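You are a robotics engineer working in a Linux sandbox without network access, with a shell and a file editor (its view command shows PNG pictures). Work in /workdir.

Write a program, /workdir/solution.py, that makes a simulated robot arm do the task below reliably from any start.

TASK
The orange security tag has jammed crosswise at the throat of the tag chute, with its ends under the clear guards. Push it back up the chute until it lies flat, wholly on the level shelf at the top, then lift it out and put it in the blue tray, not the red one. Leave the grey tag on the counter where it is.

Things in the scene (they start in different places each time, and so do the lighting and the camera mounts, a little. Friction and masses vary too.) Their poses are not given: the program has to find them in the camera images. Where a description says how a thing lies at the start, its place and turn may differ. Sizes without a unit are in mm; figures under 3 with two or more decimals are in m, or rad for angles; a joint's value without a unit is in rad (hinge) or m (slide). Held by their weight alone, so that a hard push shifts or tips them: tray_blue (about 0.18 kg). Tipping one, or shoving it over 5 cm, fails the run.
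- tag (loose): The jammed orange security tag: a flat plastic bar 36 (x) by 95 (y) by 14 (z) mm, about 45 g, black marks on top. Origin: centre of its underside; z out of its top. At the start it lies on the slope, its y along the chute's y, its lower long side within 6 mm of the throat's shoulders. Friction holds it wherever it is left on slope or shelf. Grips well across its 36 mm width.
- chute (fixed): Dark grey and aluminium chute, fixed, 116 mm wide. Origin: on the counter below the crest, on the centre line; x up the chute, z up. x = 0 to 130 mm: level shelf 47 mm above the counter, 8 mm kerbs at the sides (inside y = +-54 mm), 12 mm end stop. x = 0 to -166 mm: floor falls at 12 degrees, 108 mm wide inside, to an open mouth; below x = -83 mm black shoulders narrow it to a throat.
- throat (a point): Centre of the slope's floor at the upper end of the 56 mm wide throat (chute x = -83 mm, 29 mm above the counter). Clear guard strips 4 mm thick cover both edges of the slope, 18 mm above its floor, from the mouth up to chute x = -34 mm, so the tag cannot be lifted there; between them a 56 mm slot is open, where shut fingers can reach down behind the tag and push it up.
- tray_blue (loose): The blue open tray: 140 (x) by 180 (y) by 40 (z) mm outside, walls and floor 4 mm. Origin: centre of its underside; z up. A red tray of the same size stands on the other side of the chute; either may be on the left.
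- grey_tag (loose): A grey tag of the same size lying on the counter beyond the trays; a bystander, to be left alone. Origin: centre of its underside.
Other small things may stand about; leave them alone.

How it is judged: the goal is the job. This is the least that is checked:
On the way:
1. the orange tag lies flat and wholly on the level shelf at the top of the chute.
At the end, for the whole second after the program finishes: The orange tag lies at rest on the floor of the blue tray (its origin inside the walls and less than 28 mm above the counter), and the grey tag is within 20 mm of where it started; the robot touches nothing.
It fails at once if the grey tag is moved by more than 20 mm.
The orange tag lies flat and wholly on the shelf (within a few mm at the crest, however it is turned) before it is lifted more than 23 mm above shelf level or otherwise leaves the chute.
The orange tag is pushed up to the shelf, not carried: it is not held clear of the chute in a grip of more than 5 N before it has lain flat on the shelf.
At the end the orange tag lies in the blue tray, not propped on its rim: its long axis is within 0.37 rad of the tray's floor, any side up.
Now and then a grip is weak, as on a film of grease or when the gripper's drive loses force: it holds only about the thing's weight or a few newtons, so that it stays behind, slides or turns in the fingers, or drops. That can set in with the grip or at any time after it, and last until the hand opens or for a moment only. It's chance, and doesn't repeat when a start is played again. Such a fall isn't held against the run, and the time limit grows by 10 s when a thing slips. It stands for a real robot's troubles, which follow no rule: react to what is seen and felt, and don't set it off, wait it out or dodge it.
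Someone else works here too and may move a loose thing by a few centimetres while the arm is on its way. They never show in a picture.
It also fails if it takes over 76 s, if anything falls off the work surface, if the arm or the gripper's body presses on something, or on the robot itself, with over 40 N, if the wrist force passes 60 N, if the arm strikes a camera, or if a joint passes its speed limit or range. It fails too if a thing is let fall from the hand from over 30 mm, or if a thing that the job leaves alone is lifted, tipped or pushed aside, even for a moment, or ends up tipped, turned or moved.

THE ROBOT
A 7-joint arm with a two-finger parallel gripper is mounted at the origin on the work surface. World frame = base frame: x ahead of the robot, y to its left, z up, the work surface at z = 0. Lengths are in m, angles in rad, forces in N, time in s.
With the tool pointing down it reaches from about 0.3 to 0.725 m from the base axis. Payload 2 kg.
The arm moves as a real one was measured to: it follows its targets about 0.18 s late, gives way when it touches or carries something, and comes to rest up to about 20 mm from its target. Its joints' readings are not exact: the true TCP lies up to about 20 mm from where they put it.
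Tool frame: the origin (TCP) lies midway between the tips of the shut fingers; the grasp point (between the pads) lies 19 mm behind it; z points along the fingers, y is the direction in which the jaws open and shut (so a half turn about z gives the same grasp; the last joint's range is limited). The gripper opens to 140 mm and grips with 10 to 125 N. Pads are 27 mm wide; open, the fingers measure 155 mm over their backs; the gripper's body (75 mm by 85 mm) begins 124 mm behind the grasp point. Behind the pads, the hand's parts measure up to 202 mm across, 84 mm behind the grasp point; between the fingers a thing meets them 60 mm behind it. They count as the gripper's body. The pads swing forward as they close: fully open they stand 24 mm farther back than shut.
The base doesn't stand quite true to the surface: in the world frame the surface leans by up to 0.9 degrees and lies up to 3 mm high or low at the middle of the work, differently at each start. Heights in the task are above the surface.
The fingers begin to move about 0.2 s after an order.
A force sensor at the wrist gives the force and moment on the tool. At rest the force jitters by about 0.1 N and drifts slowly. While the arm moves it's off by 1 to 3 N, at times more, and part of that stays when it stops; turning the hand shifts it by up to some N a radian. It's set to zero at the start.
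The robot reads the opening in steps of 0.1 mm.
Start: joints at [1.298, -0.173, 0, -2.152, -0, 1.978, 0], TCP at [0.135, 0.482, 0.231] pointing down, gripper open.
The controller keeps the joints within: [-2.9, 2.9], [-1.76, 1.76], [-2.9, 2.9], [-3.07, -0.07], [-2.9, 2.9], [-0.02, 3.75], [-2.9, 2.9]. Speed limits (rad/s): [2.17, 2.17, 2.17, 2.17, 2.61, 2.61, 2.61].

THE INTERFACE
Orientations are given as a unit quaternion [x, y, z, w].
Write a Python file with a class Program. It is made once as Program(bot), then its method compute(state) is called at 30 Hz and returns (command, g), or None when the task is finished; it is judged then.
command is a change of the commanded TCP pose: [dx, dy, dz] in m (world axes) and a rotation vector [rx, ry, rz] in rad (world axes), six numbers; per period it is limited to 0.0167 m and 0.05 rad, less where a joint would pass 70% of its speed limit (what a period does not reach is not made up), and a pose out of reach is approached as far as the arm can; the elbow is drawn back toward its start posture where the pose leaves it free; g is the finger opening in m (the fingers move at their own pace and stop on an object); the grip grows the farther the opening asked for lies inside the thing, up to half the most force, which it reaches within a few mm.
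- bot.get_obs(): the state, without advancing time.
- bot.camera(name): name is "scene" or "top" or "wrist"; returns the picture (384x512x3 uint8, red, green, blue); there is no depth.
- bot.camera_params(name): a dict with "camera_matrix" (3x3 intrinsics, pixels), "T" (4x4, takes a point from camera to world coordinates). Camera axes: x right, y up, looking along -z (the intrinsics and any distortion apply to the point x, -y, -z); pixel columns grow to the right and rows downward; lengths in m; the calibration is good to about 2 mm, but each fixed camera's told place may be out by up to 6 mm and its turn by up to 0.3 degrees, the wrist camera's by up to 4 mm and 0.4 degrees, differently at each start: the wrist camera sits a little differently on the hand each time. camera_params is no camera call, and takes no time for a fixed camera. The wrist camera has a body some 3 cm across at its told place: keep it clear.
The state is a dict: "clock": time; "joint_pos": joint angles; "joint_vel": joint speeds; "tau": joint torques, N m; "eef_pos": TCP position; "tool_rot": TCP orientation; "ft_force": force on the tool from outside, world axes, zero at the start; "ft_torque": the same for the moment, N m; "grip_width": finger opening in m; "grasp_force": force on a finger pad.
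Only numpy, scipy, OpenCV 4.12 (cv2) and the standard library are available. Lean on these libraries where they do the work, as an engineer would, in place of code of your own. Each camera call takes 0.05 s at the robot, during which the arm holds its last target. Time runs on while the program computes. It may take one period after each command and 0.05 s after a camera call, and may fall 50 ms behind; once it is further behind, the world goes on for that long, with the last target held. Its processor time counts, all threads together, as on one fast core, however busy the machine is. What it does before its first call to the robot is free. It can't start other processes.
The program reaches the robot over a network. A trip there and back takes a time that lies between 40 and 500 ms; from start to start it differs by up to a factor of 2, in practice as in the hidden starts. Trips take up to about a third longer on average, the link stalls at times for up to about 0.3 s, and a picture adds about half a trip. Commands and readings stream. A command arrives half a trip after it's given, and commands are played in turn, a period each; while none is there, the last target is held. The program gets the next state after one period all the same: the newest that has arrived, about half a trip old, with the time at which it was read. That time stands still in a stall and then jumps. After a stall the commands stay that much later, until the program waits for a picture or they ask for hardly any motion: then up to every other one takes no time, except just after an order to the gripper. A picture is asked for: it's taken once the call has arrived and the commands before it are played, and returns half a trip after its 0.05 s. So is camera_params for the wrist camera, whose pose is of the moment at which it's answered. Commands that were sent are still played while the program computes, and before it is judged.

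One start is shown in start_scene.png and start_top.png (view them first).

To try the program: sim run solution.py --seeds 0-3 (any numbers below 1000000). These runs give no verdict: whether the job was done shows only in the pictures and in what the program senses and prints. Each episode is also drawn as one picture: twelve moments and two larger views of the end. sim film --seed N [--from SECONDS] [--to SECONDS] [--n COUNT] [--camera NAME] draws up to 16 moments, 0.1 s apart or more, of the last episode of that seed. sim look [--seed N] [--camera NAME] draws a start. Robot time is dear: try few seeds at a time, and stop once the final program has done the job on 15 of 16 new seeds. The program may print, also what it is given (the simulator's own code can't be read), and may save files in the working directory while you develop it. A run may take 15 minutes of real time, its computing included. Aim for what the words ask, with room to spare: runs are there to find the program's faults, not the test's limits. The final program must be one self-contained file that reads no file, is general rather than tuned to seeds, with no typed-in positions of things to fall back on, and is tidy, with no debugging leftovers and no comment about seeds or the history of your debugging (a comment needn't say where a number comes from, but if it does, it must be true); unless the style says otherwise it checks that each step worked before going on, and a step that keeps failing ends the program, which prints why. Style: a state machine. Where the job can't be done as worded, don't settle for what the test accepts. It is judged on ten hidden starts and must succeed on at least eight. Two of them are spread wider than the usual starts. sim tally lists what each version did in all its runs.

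View /workdir/start_scene.png

View /workdir/start_top.png

```bash
cd /workdir; ls -la; sim --help; sim run --help; sim look --help; sim film --help; nproc; python3 -c "import cv2,scipy,numpy;print(cv2.__version__,scipy.__version__,numpy.__version__)"
```

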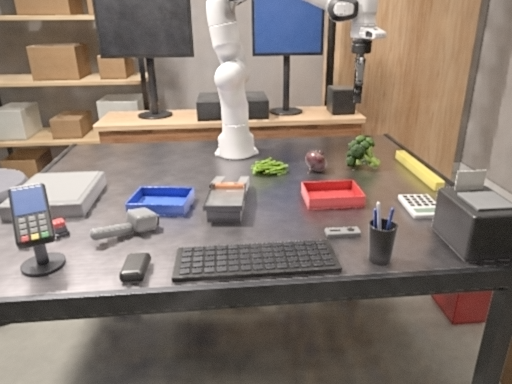

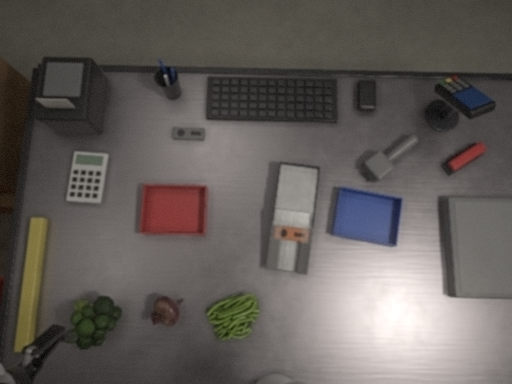

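```text
total 500
drwxr-xr-x  3 agent agent   4096 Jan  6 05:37 .
drwxr-xr-x 23 root  root    4096 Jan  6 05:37 ..
drwxr-xr-x  2 agent agent   4096 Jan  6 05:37 pics
-rw-r--r--  1 agent agent 256529 Jan  1  1970 start_scene.png
-rw-r--r--  1 agent agent 238118 Jan  1  1970 start_top.png
usage: sim [-h] {run,look,film,tally} ...

positional arguments:
  {run,look,film,tally}

options:
  -h, --help            show this help message and exit
usage: sim run [-h] [--seeds SEEDS] [--film] program

positional arguments:
  program

options:
  -h, --help     show this help message and exit
  --seeds SEEDS
  --film
usage: sim look [-h] [--seed SEED] [--camera CAMERA]

options:
  -h, --help       show this help message and exit
  --seed SEED
  --camera CAMERA
usage: sim film [-h] [--seed SEED] [--from START] [--to STOP] [--n N]
                [--camera CAMERA]

options:
  -h, --help       show this help message and exit
  --seed SEED
  --from START
  --to STOP
  --n N
  --camera CAMERA
4
4.12.0 1.16.1 2.3.5
```

```bash
cd /workdir; for s in 0 1 2 3 4 5 6 7; do sim look --seed $s --camera top; done; sim look --seed 0 --camera wrist; sim look --seed 1; ls pics; sim tally
```

```text
picture: /workdir/pics/look_1.png
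picture: /workdir/pics/look_2.png
picture: /workdir/pics/look_3.png
picture: /workdir/pics/look_4.png
picture: /workdir/pics/look_5.png
picture: /workdir/pics/look_6.png
picture: /workdir/pics/look_7.png
picture: /workdir/pics/look_8.png
picture: /workdir/pics/look_9.png
picture: /workdir/pics/look_10.png
look_1.png
look_10.png
look_2.png
look_3.png
look_4.png
look_5.png
look_6.png
look_7.png
look_8.png
look_9.png
no runs yet
```

```bash
cd /workdir; python3 -c "
import cv2,numpy as np
I=[cv2.imread(f'pics/look_{i}.png') for i in range(1,11)]
print([i.shape for i in I])
I=[cv2.resize(i,(512,384)) for i in I]
I+= [I[0]*0]*2
cv2.imwrite('m.png',np.vstack([np.hstack(I[k:k+3]) for k in range(0,12,3)]))"
```

View /workdir/m.png

```text
[(384, 512, 3), (384, 512, 3), (384, 512, 3), (384, 512, 3), (384, 512, 3), (384, 512, 3), (384, 512, 3), (384, 512, 3), (384, 512, 3), (384, 512, 3)]
```

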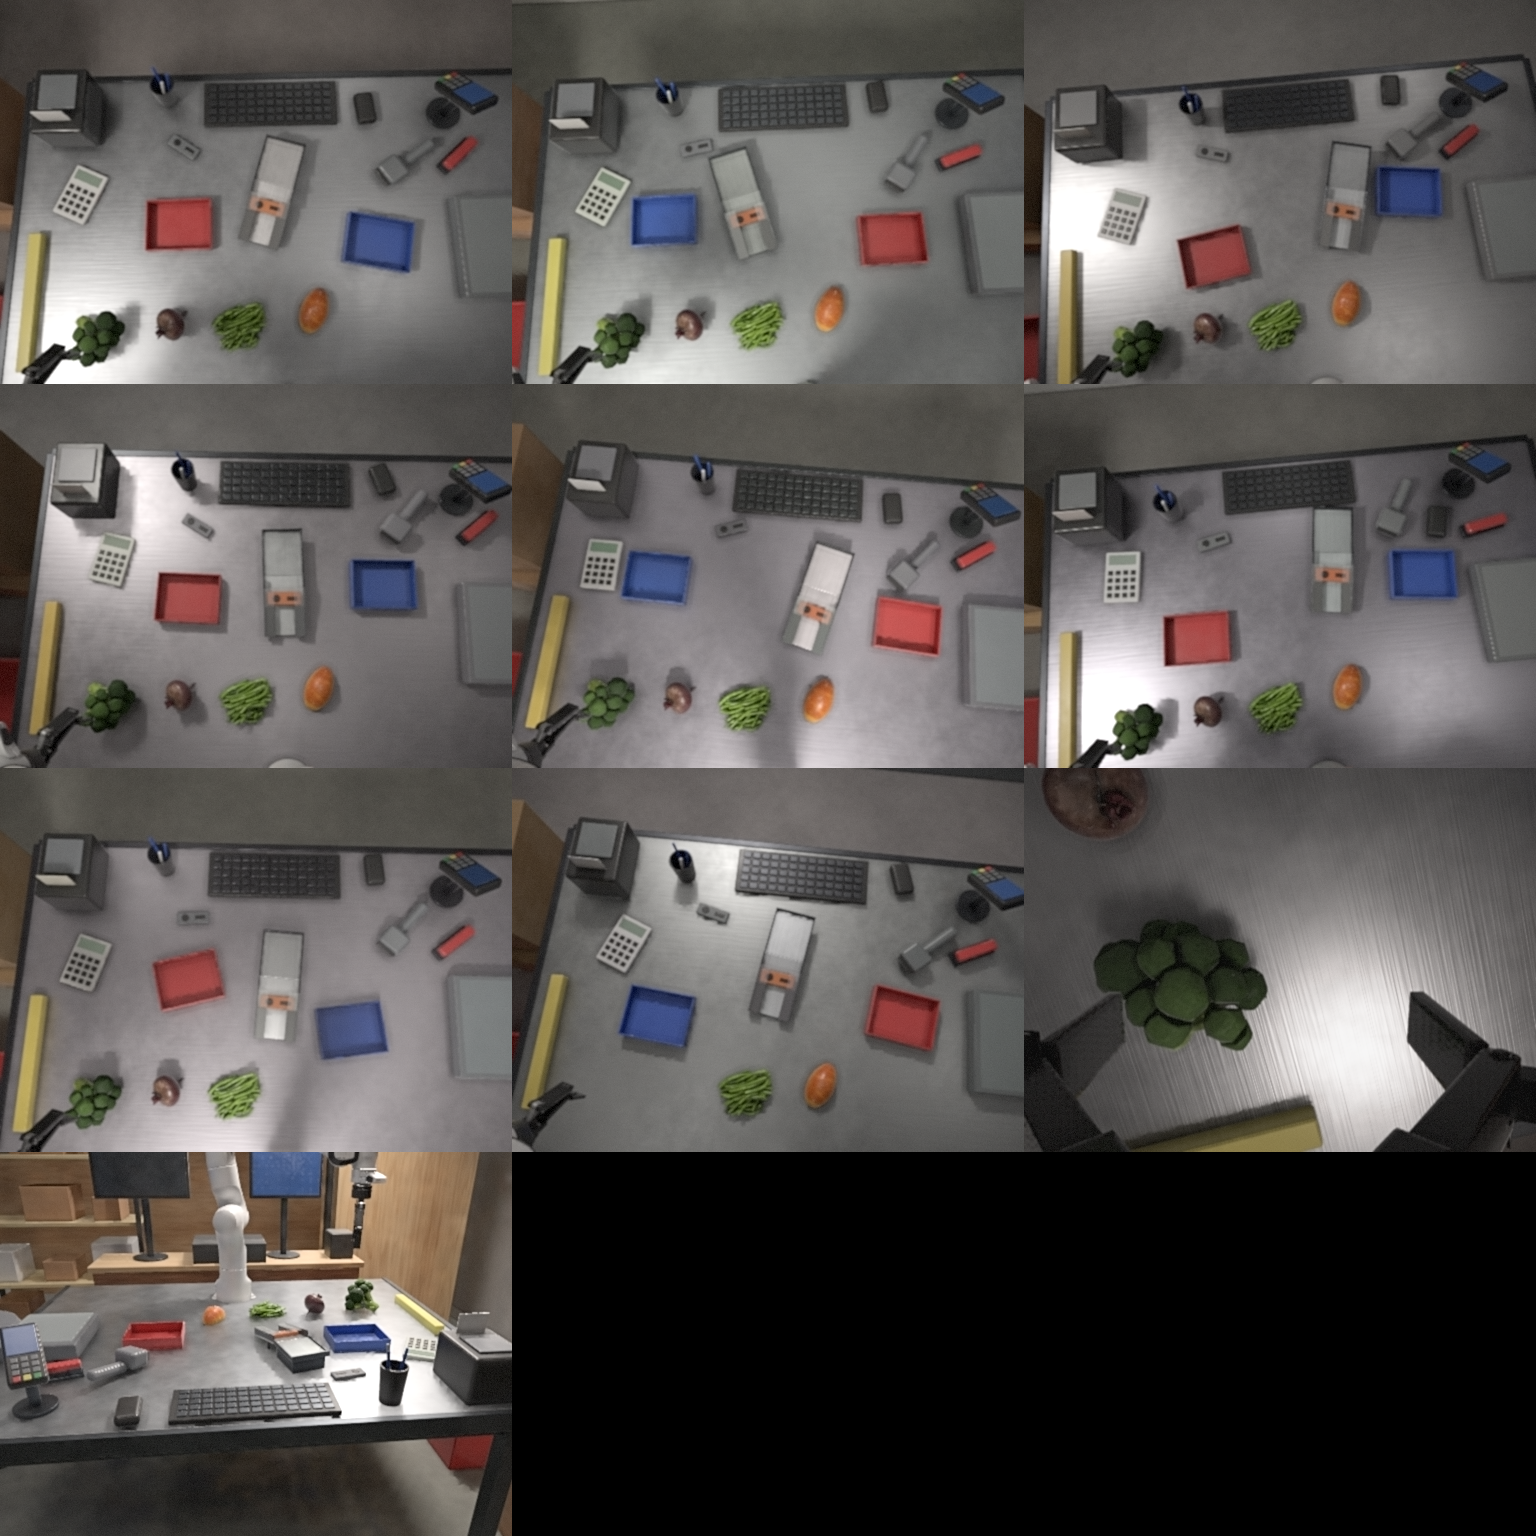

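```bash
mkdir -p /workdir/dev; cd /workdir; cat > dev/explore.py <<'E'
import numpy as np, cv2, pickle, time
from scipy.spatial.transform import Rotation as Ro
np.set_printoptions(precision=4,suppress=True,linewidth=160)
def down(yaw):
    c,s=np.cos(yaw),np.sin(yaw)
    return np.array([[c,s,0],[s,-c,0],[0,0,-1.]])
class Program:
    def __init__(s,bot):
        s.bot=bot; s.st=bot.get_obs(); s.p=np.array(s.st['eef_pos']); s.R=Ro.from_quat(s.st['tool_rot']); s.g=.14
        s.log=[];s.pics=[]; s.gen=s.run()
    def compute(s,st):
        s.st=st; s.log.append((dict(st),s.p.copy(),s.R.as_quat(),s.g))
        try: c=next(s.gen)
        except StopIteration:
            pickle.dump((s.log,s.pics),open(f'/workdir/dev/ex_{int(time.time()*1000)%10**8}.pkl','wb')); return None
        return c,s.g
    def snap(s,n):
        im=s.bot.camera(n); cp=s.bot.camera_params(n); st=s.bot.get_obs()
        s.pics.append((n,im,cp,dict(st))); return im,cp
    def wait(s,t):
        for _ in range(int(t*30)): yield np.zeros(6)
    def move(s,p,R,T):
        p0=s.p.copy(); rv=(Ro.from_matrix(R)*s.R.inv()).as_rotvec(); n=int(T*30); u0=0
        for i in range(1,n+1):
            t=i/n; u=t**3*(10-15*t+6*t*t); d=(p-p0)*(u-u0); r=rv*(u-u0); u0=u
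            s.p=s.p+d; s.R=Ro.from_rotvec(r)*s.R
            yield np.r_[d,r]
    def rep(s):
        print(round(s.st['clock'],2),'err',np.array(s.st['eef_pos'])-s.p,(Ro.from_quat(s.st['tool_rot'])*s.R.inv()).as_rotvec(),np.array(s.st['ft_force']),np.array(s.st['joint_pos']))
    def run(s):
        print(s.st); print(s.R.as_matrix())
        for n in ['scene','wrist','top']:
            im,cp=s.snap(n); print(n,cp)
        h=cv2.cvtColor(im,cv2.COLOR_RGB2HSV); m=cv2.inRange(h,(5,90,80),(20,255,255))
        N,L,S,C=cv2.connectedComponentsWithStats(m); T=np.array(cp['T']);K=np.array(cp['camera_matrix'])
        best=None
        for i in range(1,N):
            if S[i,4]<100: continue
            d=T[:3,:3]@(np.linalg.solve(K,[*C[i],1])*[1,-1,-1]); P=T[:3,3]+d*(.047-T[2,3])/d[2]
            print(S[i],P)
            if P[0]>.38 and abs(P[1])<.25: best=P
        P=best
        yaw=np.pi/2
        yield from s.move(np.array([P[0],P[1],.23]),down(yaw),3)
        yield from s.wait(1); s.rep(); s.snap('wrist')
        s.g=0
        yield from s.wait(2); s.rep(); s.snap('wrist')
        for d in [(.04,0,.16),(0.0,0,.12),(-.03,0,.08),(.12,0,.09),(.12,0,.15)]:
            yield from s.move(np.array([P[0]+d[0],P[1]+d[1],d[2]]),down(yaw),1.2)
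            yield from s.wait(1.2); s.rep(); s.snap('wrist'); s.snap('scene')
        for g in (.036,.07):
            s.g=g; yield from s.wait(1.5); s.snap('wrist')
        for ax in range(3):
            for k in range(4):
                yield from s.move(s.p+np.eye(3)[ax]*.003,down(yaw),.2); yield from s.wait(.7); s.rep()
        yield from s.move(np.array([P[0]+.04,P[1],.16]),down(0),2)
        yield from s.wait(1.2); s.rep(); s.snap('wrist'); s.snap('top')
E
sim run dev/explore.py --seeds 0; ls dev
```

```text
seed 0: ran (40.35 s)
  peaks (forces smoothed over 0.04 s; joint_speed as a share of its limit): {'wrist_N': 1.28, 'joint_speed': 0.55}
  printed:
    {'clock': 0.0, 'joint_pos': array([ 1.298 , -0.1684,  0.    , -2.1512, -0.    ,  1.9785,  0.    ]), 'joint_vel': array([-0.0035, -0.0012, -0.0027,  0.0003,  0.0023,  0.0054,  0.0004]), 'tau': array([ -0.064 , -26.5892,  -0.2738,  24.1585,   0.648 ,   2.6001,  -0.0284]), 'eef_pos': array([0.1347, 0.4813, 0.229 ]), 'tool_rot': array([ 0.7967,  0.6044, -0.0017,  0.0013]), 'ft_force': array([0., 0., 0.]), 'ft_torque': array([-0.0014, -0.0009, -0.0021]), 'grasp_force': 0.0, 'grip_width': 0.139932}
    [[ 0.2694  0.963  -0.0011]
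     [ 0.963  -0.2694 -0.0041]
     [-0.0043  0.     -1.    ]]
    scene {'camera_matrix': array([[425.0157,   0.    , 267.8643],
           [  0.    , 425.0157, 187.9984],
           [  0.    ,   0.    ,   1.    ]]), 'T': array([[ 0.0858, -0.4157,  0.9054,  1.7434],
           [ 0.9962,  0.0224, -0.0841, -0.0321],
           [ 0.0147,  0.9092,  0.4161,  0.5904],
           [ 0.    ,  0.    ,  0.    ,  1.    ]])}
    wrist {'camera_matrix': array([[423.0712,   0.    , 252.4325],
           [  0.    , 423.0712, 191.8703],
           [  0.    ,   0.    ,   1.    ]]), 'T': array([[-0.9628, -0.2646, -0.0541,  0.1098],
           [ 0.2701, -0.943 , -0.1944,  0.4182],
           [ 0.0004, -0.2018,  0.9794,  0.4539],
           [ 0.    ,  0.    ,  0.    ,  1.    ]])}
    top {'camera_matrix': array([[411.8914,   0.    , 258.63  ],
           [  0.    , 411.8914, 191.4954],
           [  0.    ,   0.    ,   1.    ]]), 'T': array([[-0.0248,  0.9759, -0.2167,  0.3356],
           [-0.9996, -0.0265, -0.005 ,  0.0546],
           [-0.0106,  0.2165,  0.9762,  1.1706],
           [ 0.    ,  0.    ,  0.    ,  1.    ]])}
    [258 199  21  15 226] [0.5425 0.0354 0.047 ]
    [  0 204  12  25 236] [0.5355 0.7667 0.047 ]
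    [299 289  30  44 990] [ 0.2607 -0.0753  0.047 ]
    4.53 err [-0.0041 -0.0015 -0.0034] [-0.0043 -0.0026 -0.0127] [-0.2982  0.2448 -0.32  ] [ 0.4678 -0.0589 -0.3944 -2.0308 -0.0296  1.9785 -1.4723]
    6.78 err [-0.0042 -0.0021 -0.0038] [-0.0065 -0.002  -0.0131] [-0.3022  0.0417 -0.1488] [ 0.2695 -0.0547 -0.1999 -2.0307 -0.0191  1.9785 -1.4803]
    9.42 err [-0.0095 -0.0021 -0.0033] [-0.0074  0.0195 -0.0121] [-0.3389 -0.0078 -0.0792] [ 0.1515  0.1256 -0.0936 -1.9866  0.0065  2.0917 -1.5034]
    12.22 err [-0.0004 -0.0002 -0.0047] [-0.0012  0.029  -0.0075] [-0.3221  0.1457 -0.3363] [ 0.1112  0.0945 -0.0476 -2.139   0.0065  2.2045 -1.5034]
    15.01 err [-0.0007  0.     -0.0051] [ 0.0005  0.0293 -0.0043] [-0.4911  0.1357 -0.019 ] [ 0.0967  0.0748 -0.0291 -2.2833  0.0065  2.3289 -1.5034]
    17.82 err [-0.0011 -0.0006 -0.004 ] [-0.0033 -0.0111 -0.0151] [-0.4698 -0.1277 -0.0872] [ 0.0738  0.4323 -0.0222 -1.7408  0.0065  2.1839 -1.5056]
    20.61 err [ 0.0039  0.0003 -0.0078] [-0.0006 -0.0088 -0.0153] [0.0737 0.386  0.1309] [ 0.0696  0.3915 -0.0181 -1.6521  0.0065  2.0522 -1.5056]
    25.51 err [ 0.0014  0.0004 -0.0067] [ 0.0002 -0.0093 -0.0154] [-0.039   0.177  -0.1794] [ 0.0676  0.3915 -0.016  -1.6492  0.0065  2.0499 -1.5056]
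    26.41 err [-0.0007  0.0003 -0.0044] [ 0.0003 -0.0103 -0.0156] [-0.161   0.0696  0.0833] [ 0.0672  0.3915 -0.0159 -1.6434  0.0065  2.0451 -1.5056]
    27.31 err [-0.0013  0.0003 -0.0041] [ 0.0003 -0.0104 -0.0158] [-0.1798  0.0373 -0.2268] [ 0.0668  0.399  -0.0158 -1.6312  0.0065  2.0405 -1.5056]
    28.21 err [-0.0012  0.0003 -0.0042] [ 0.0002 -0.0103 -0.016 ] [-0.499   0.2797 -0.1015] [ 0.0665  0.409  -0.0157 -1.6161  0.0065  2.0353 -1.5056]
    29.11 err [-0.0013  0.0002 -0.004 ] [ 0.0019 -0.0103 -0.0121] [-0.1508  0.2765  0.0023] [ 0.0665  0.4091 -0.0115 -1.6154  0.0065  2.0349 -1.5056]
    30.01 err [-0.0013 -0.0003 -0.004 ] [ 0.0033 -0.0102 -0.0089] [-0.1971  0.1902 -0.1773] [ 0.0665  0.4097 -0.008  -1.6145  0.0065  2.0346 -1.5056]
    30.91 err [-0.0012 -0.001  -0.004 ] [ 0.0046 -0.01   -0.0058] [-0.1447  0.0237  0.0549] [ 0.0665  0.4103 -0.0046 -1.6136  0.0065  2.0342 -1.5056]
    31.8 err [-0.0012 -0.0014 -0.004 ] [ 0.0061 -0.0099 -0.0024] [-0.1329 -0.0452  0.0162] [ 0.0665  0.411  -0.0009 -1.6126  0.0065  2.0339 -1.5056]
    32.71 err [-0.0006 -0.0014 -0.0044] [ 0.0061 -0.0097 -0.0024] [-0.2861  0.2546 -0.0891] [ 0.0665  0.411  -0.0009 -1.6056  0.0065  2.0267 -1.5056]
    33.61 err [-0.0001 -0.0013 -0.0049] [ 0.0061 -0.0095 -0.0023] [-0.1094  0.194   0.0592] [ 0.0665  0.411  -0.0009 -1.5991  0.0065  2.0199 -1.5056]
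    34.51 err [ 0.0004 -0.0013 -0.0054] [ 0.0061 -0.0093 -0.0023] [-0.1988  0.0101 -0.0753] [ 0.0665  0.411  -0.0009 -1.5925  0.0065  2.0131 -1.5056]
    35.41 err [ 0.0009 -0.0012 -0.0058] [ 0.0061 -0.009  -0.0022] [-0.151   0.1996 -0.2056] [ 0.0665  0.411  -0.0009 -1.5858  0.0065  2.0062 -1.5056]
    38.61 err [ 0.002  -0.0009 -0.0038] [-0.0029  0.0182  0.0177] [ 0.3325 -0.4072  0.0017] [ 0.1483  0.1585 -0.0926 -1.9445  0.0144  2.084   0.0318]
seed 0 drawn, picture: /workdir/pics/film_1_0.png
1 run
ex_14007144.pkl
explore.py
```

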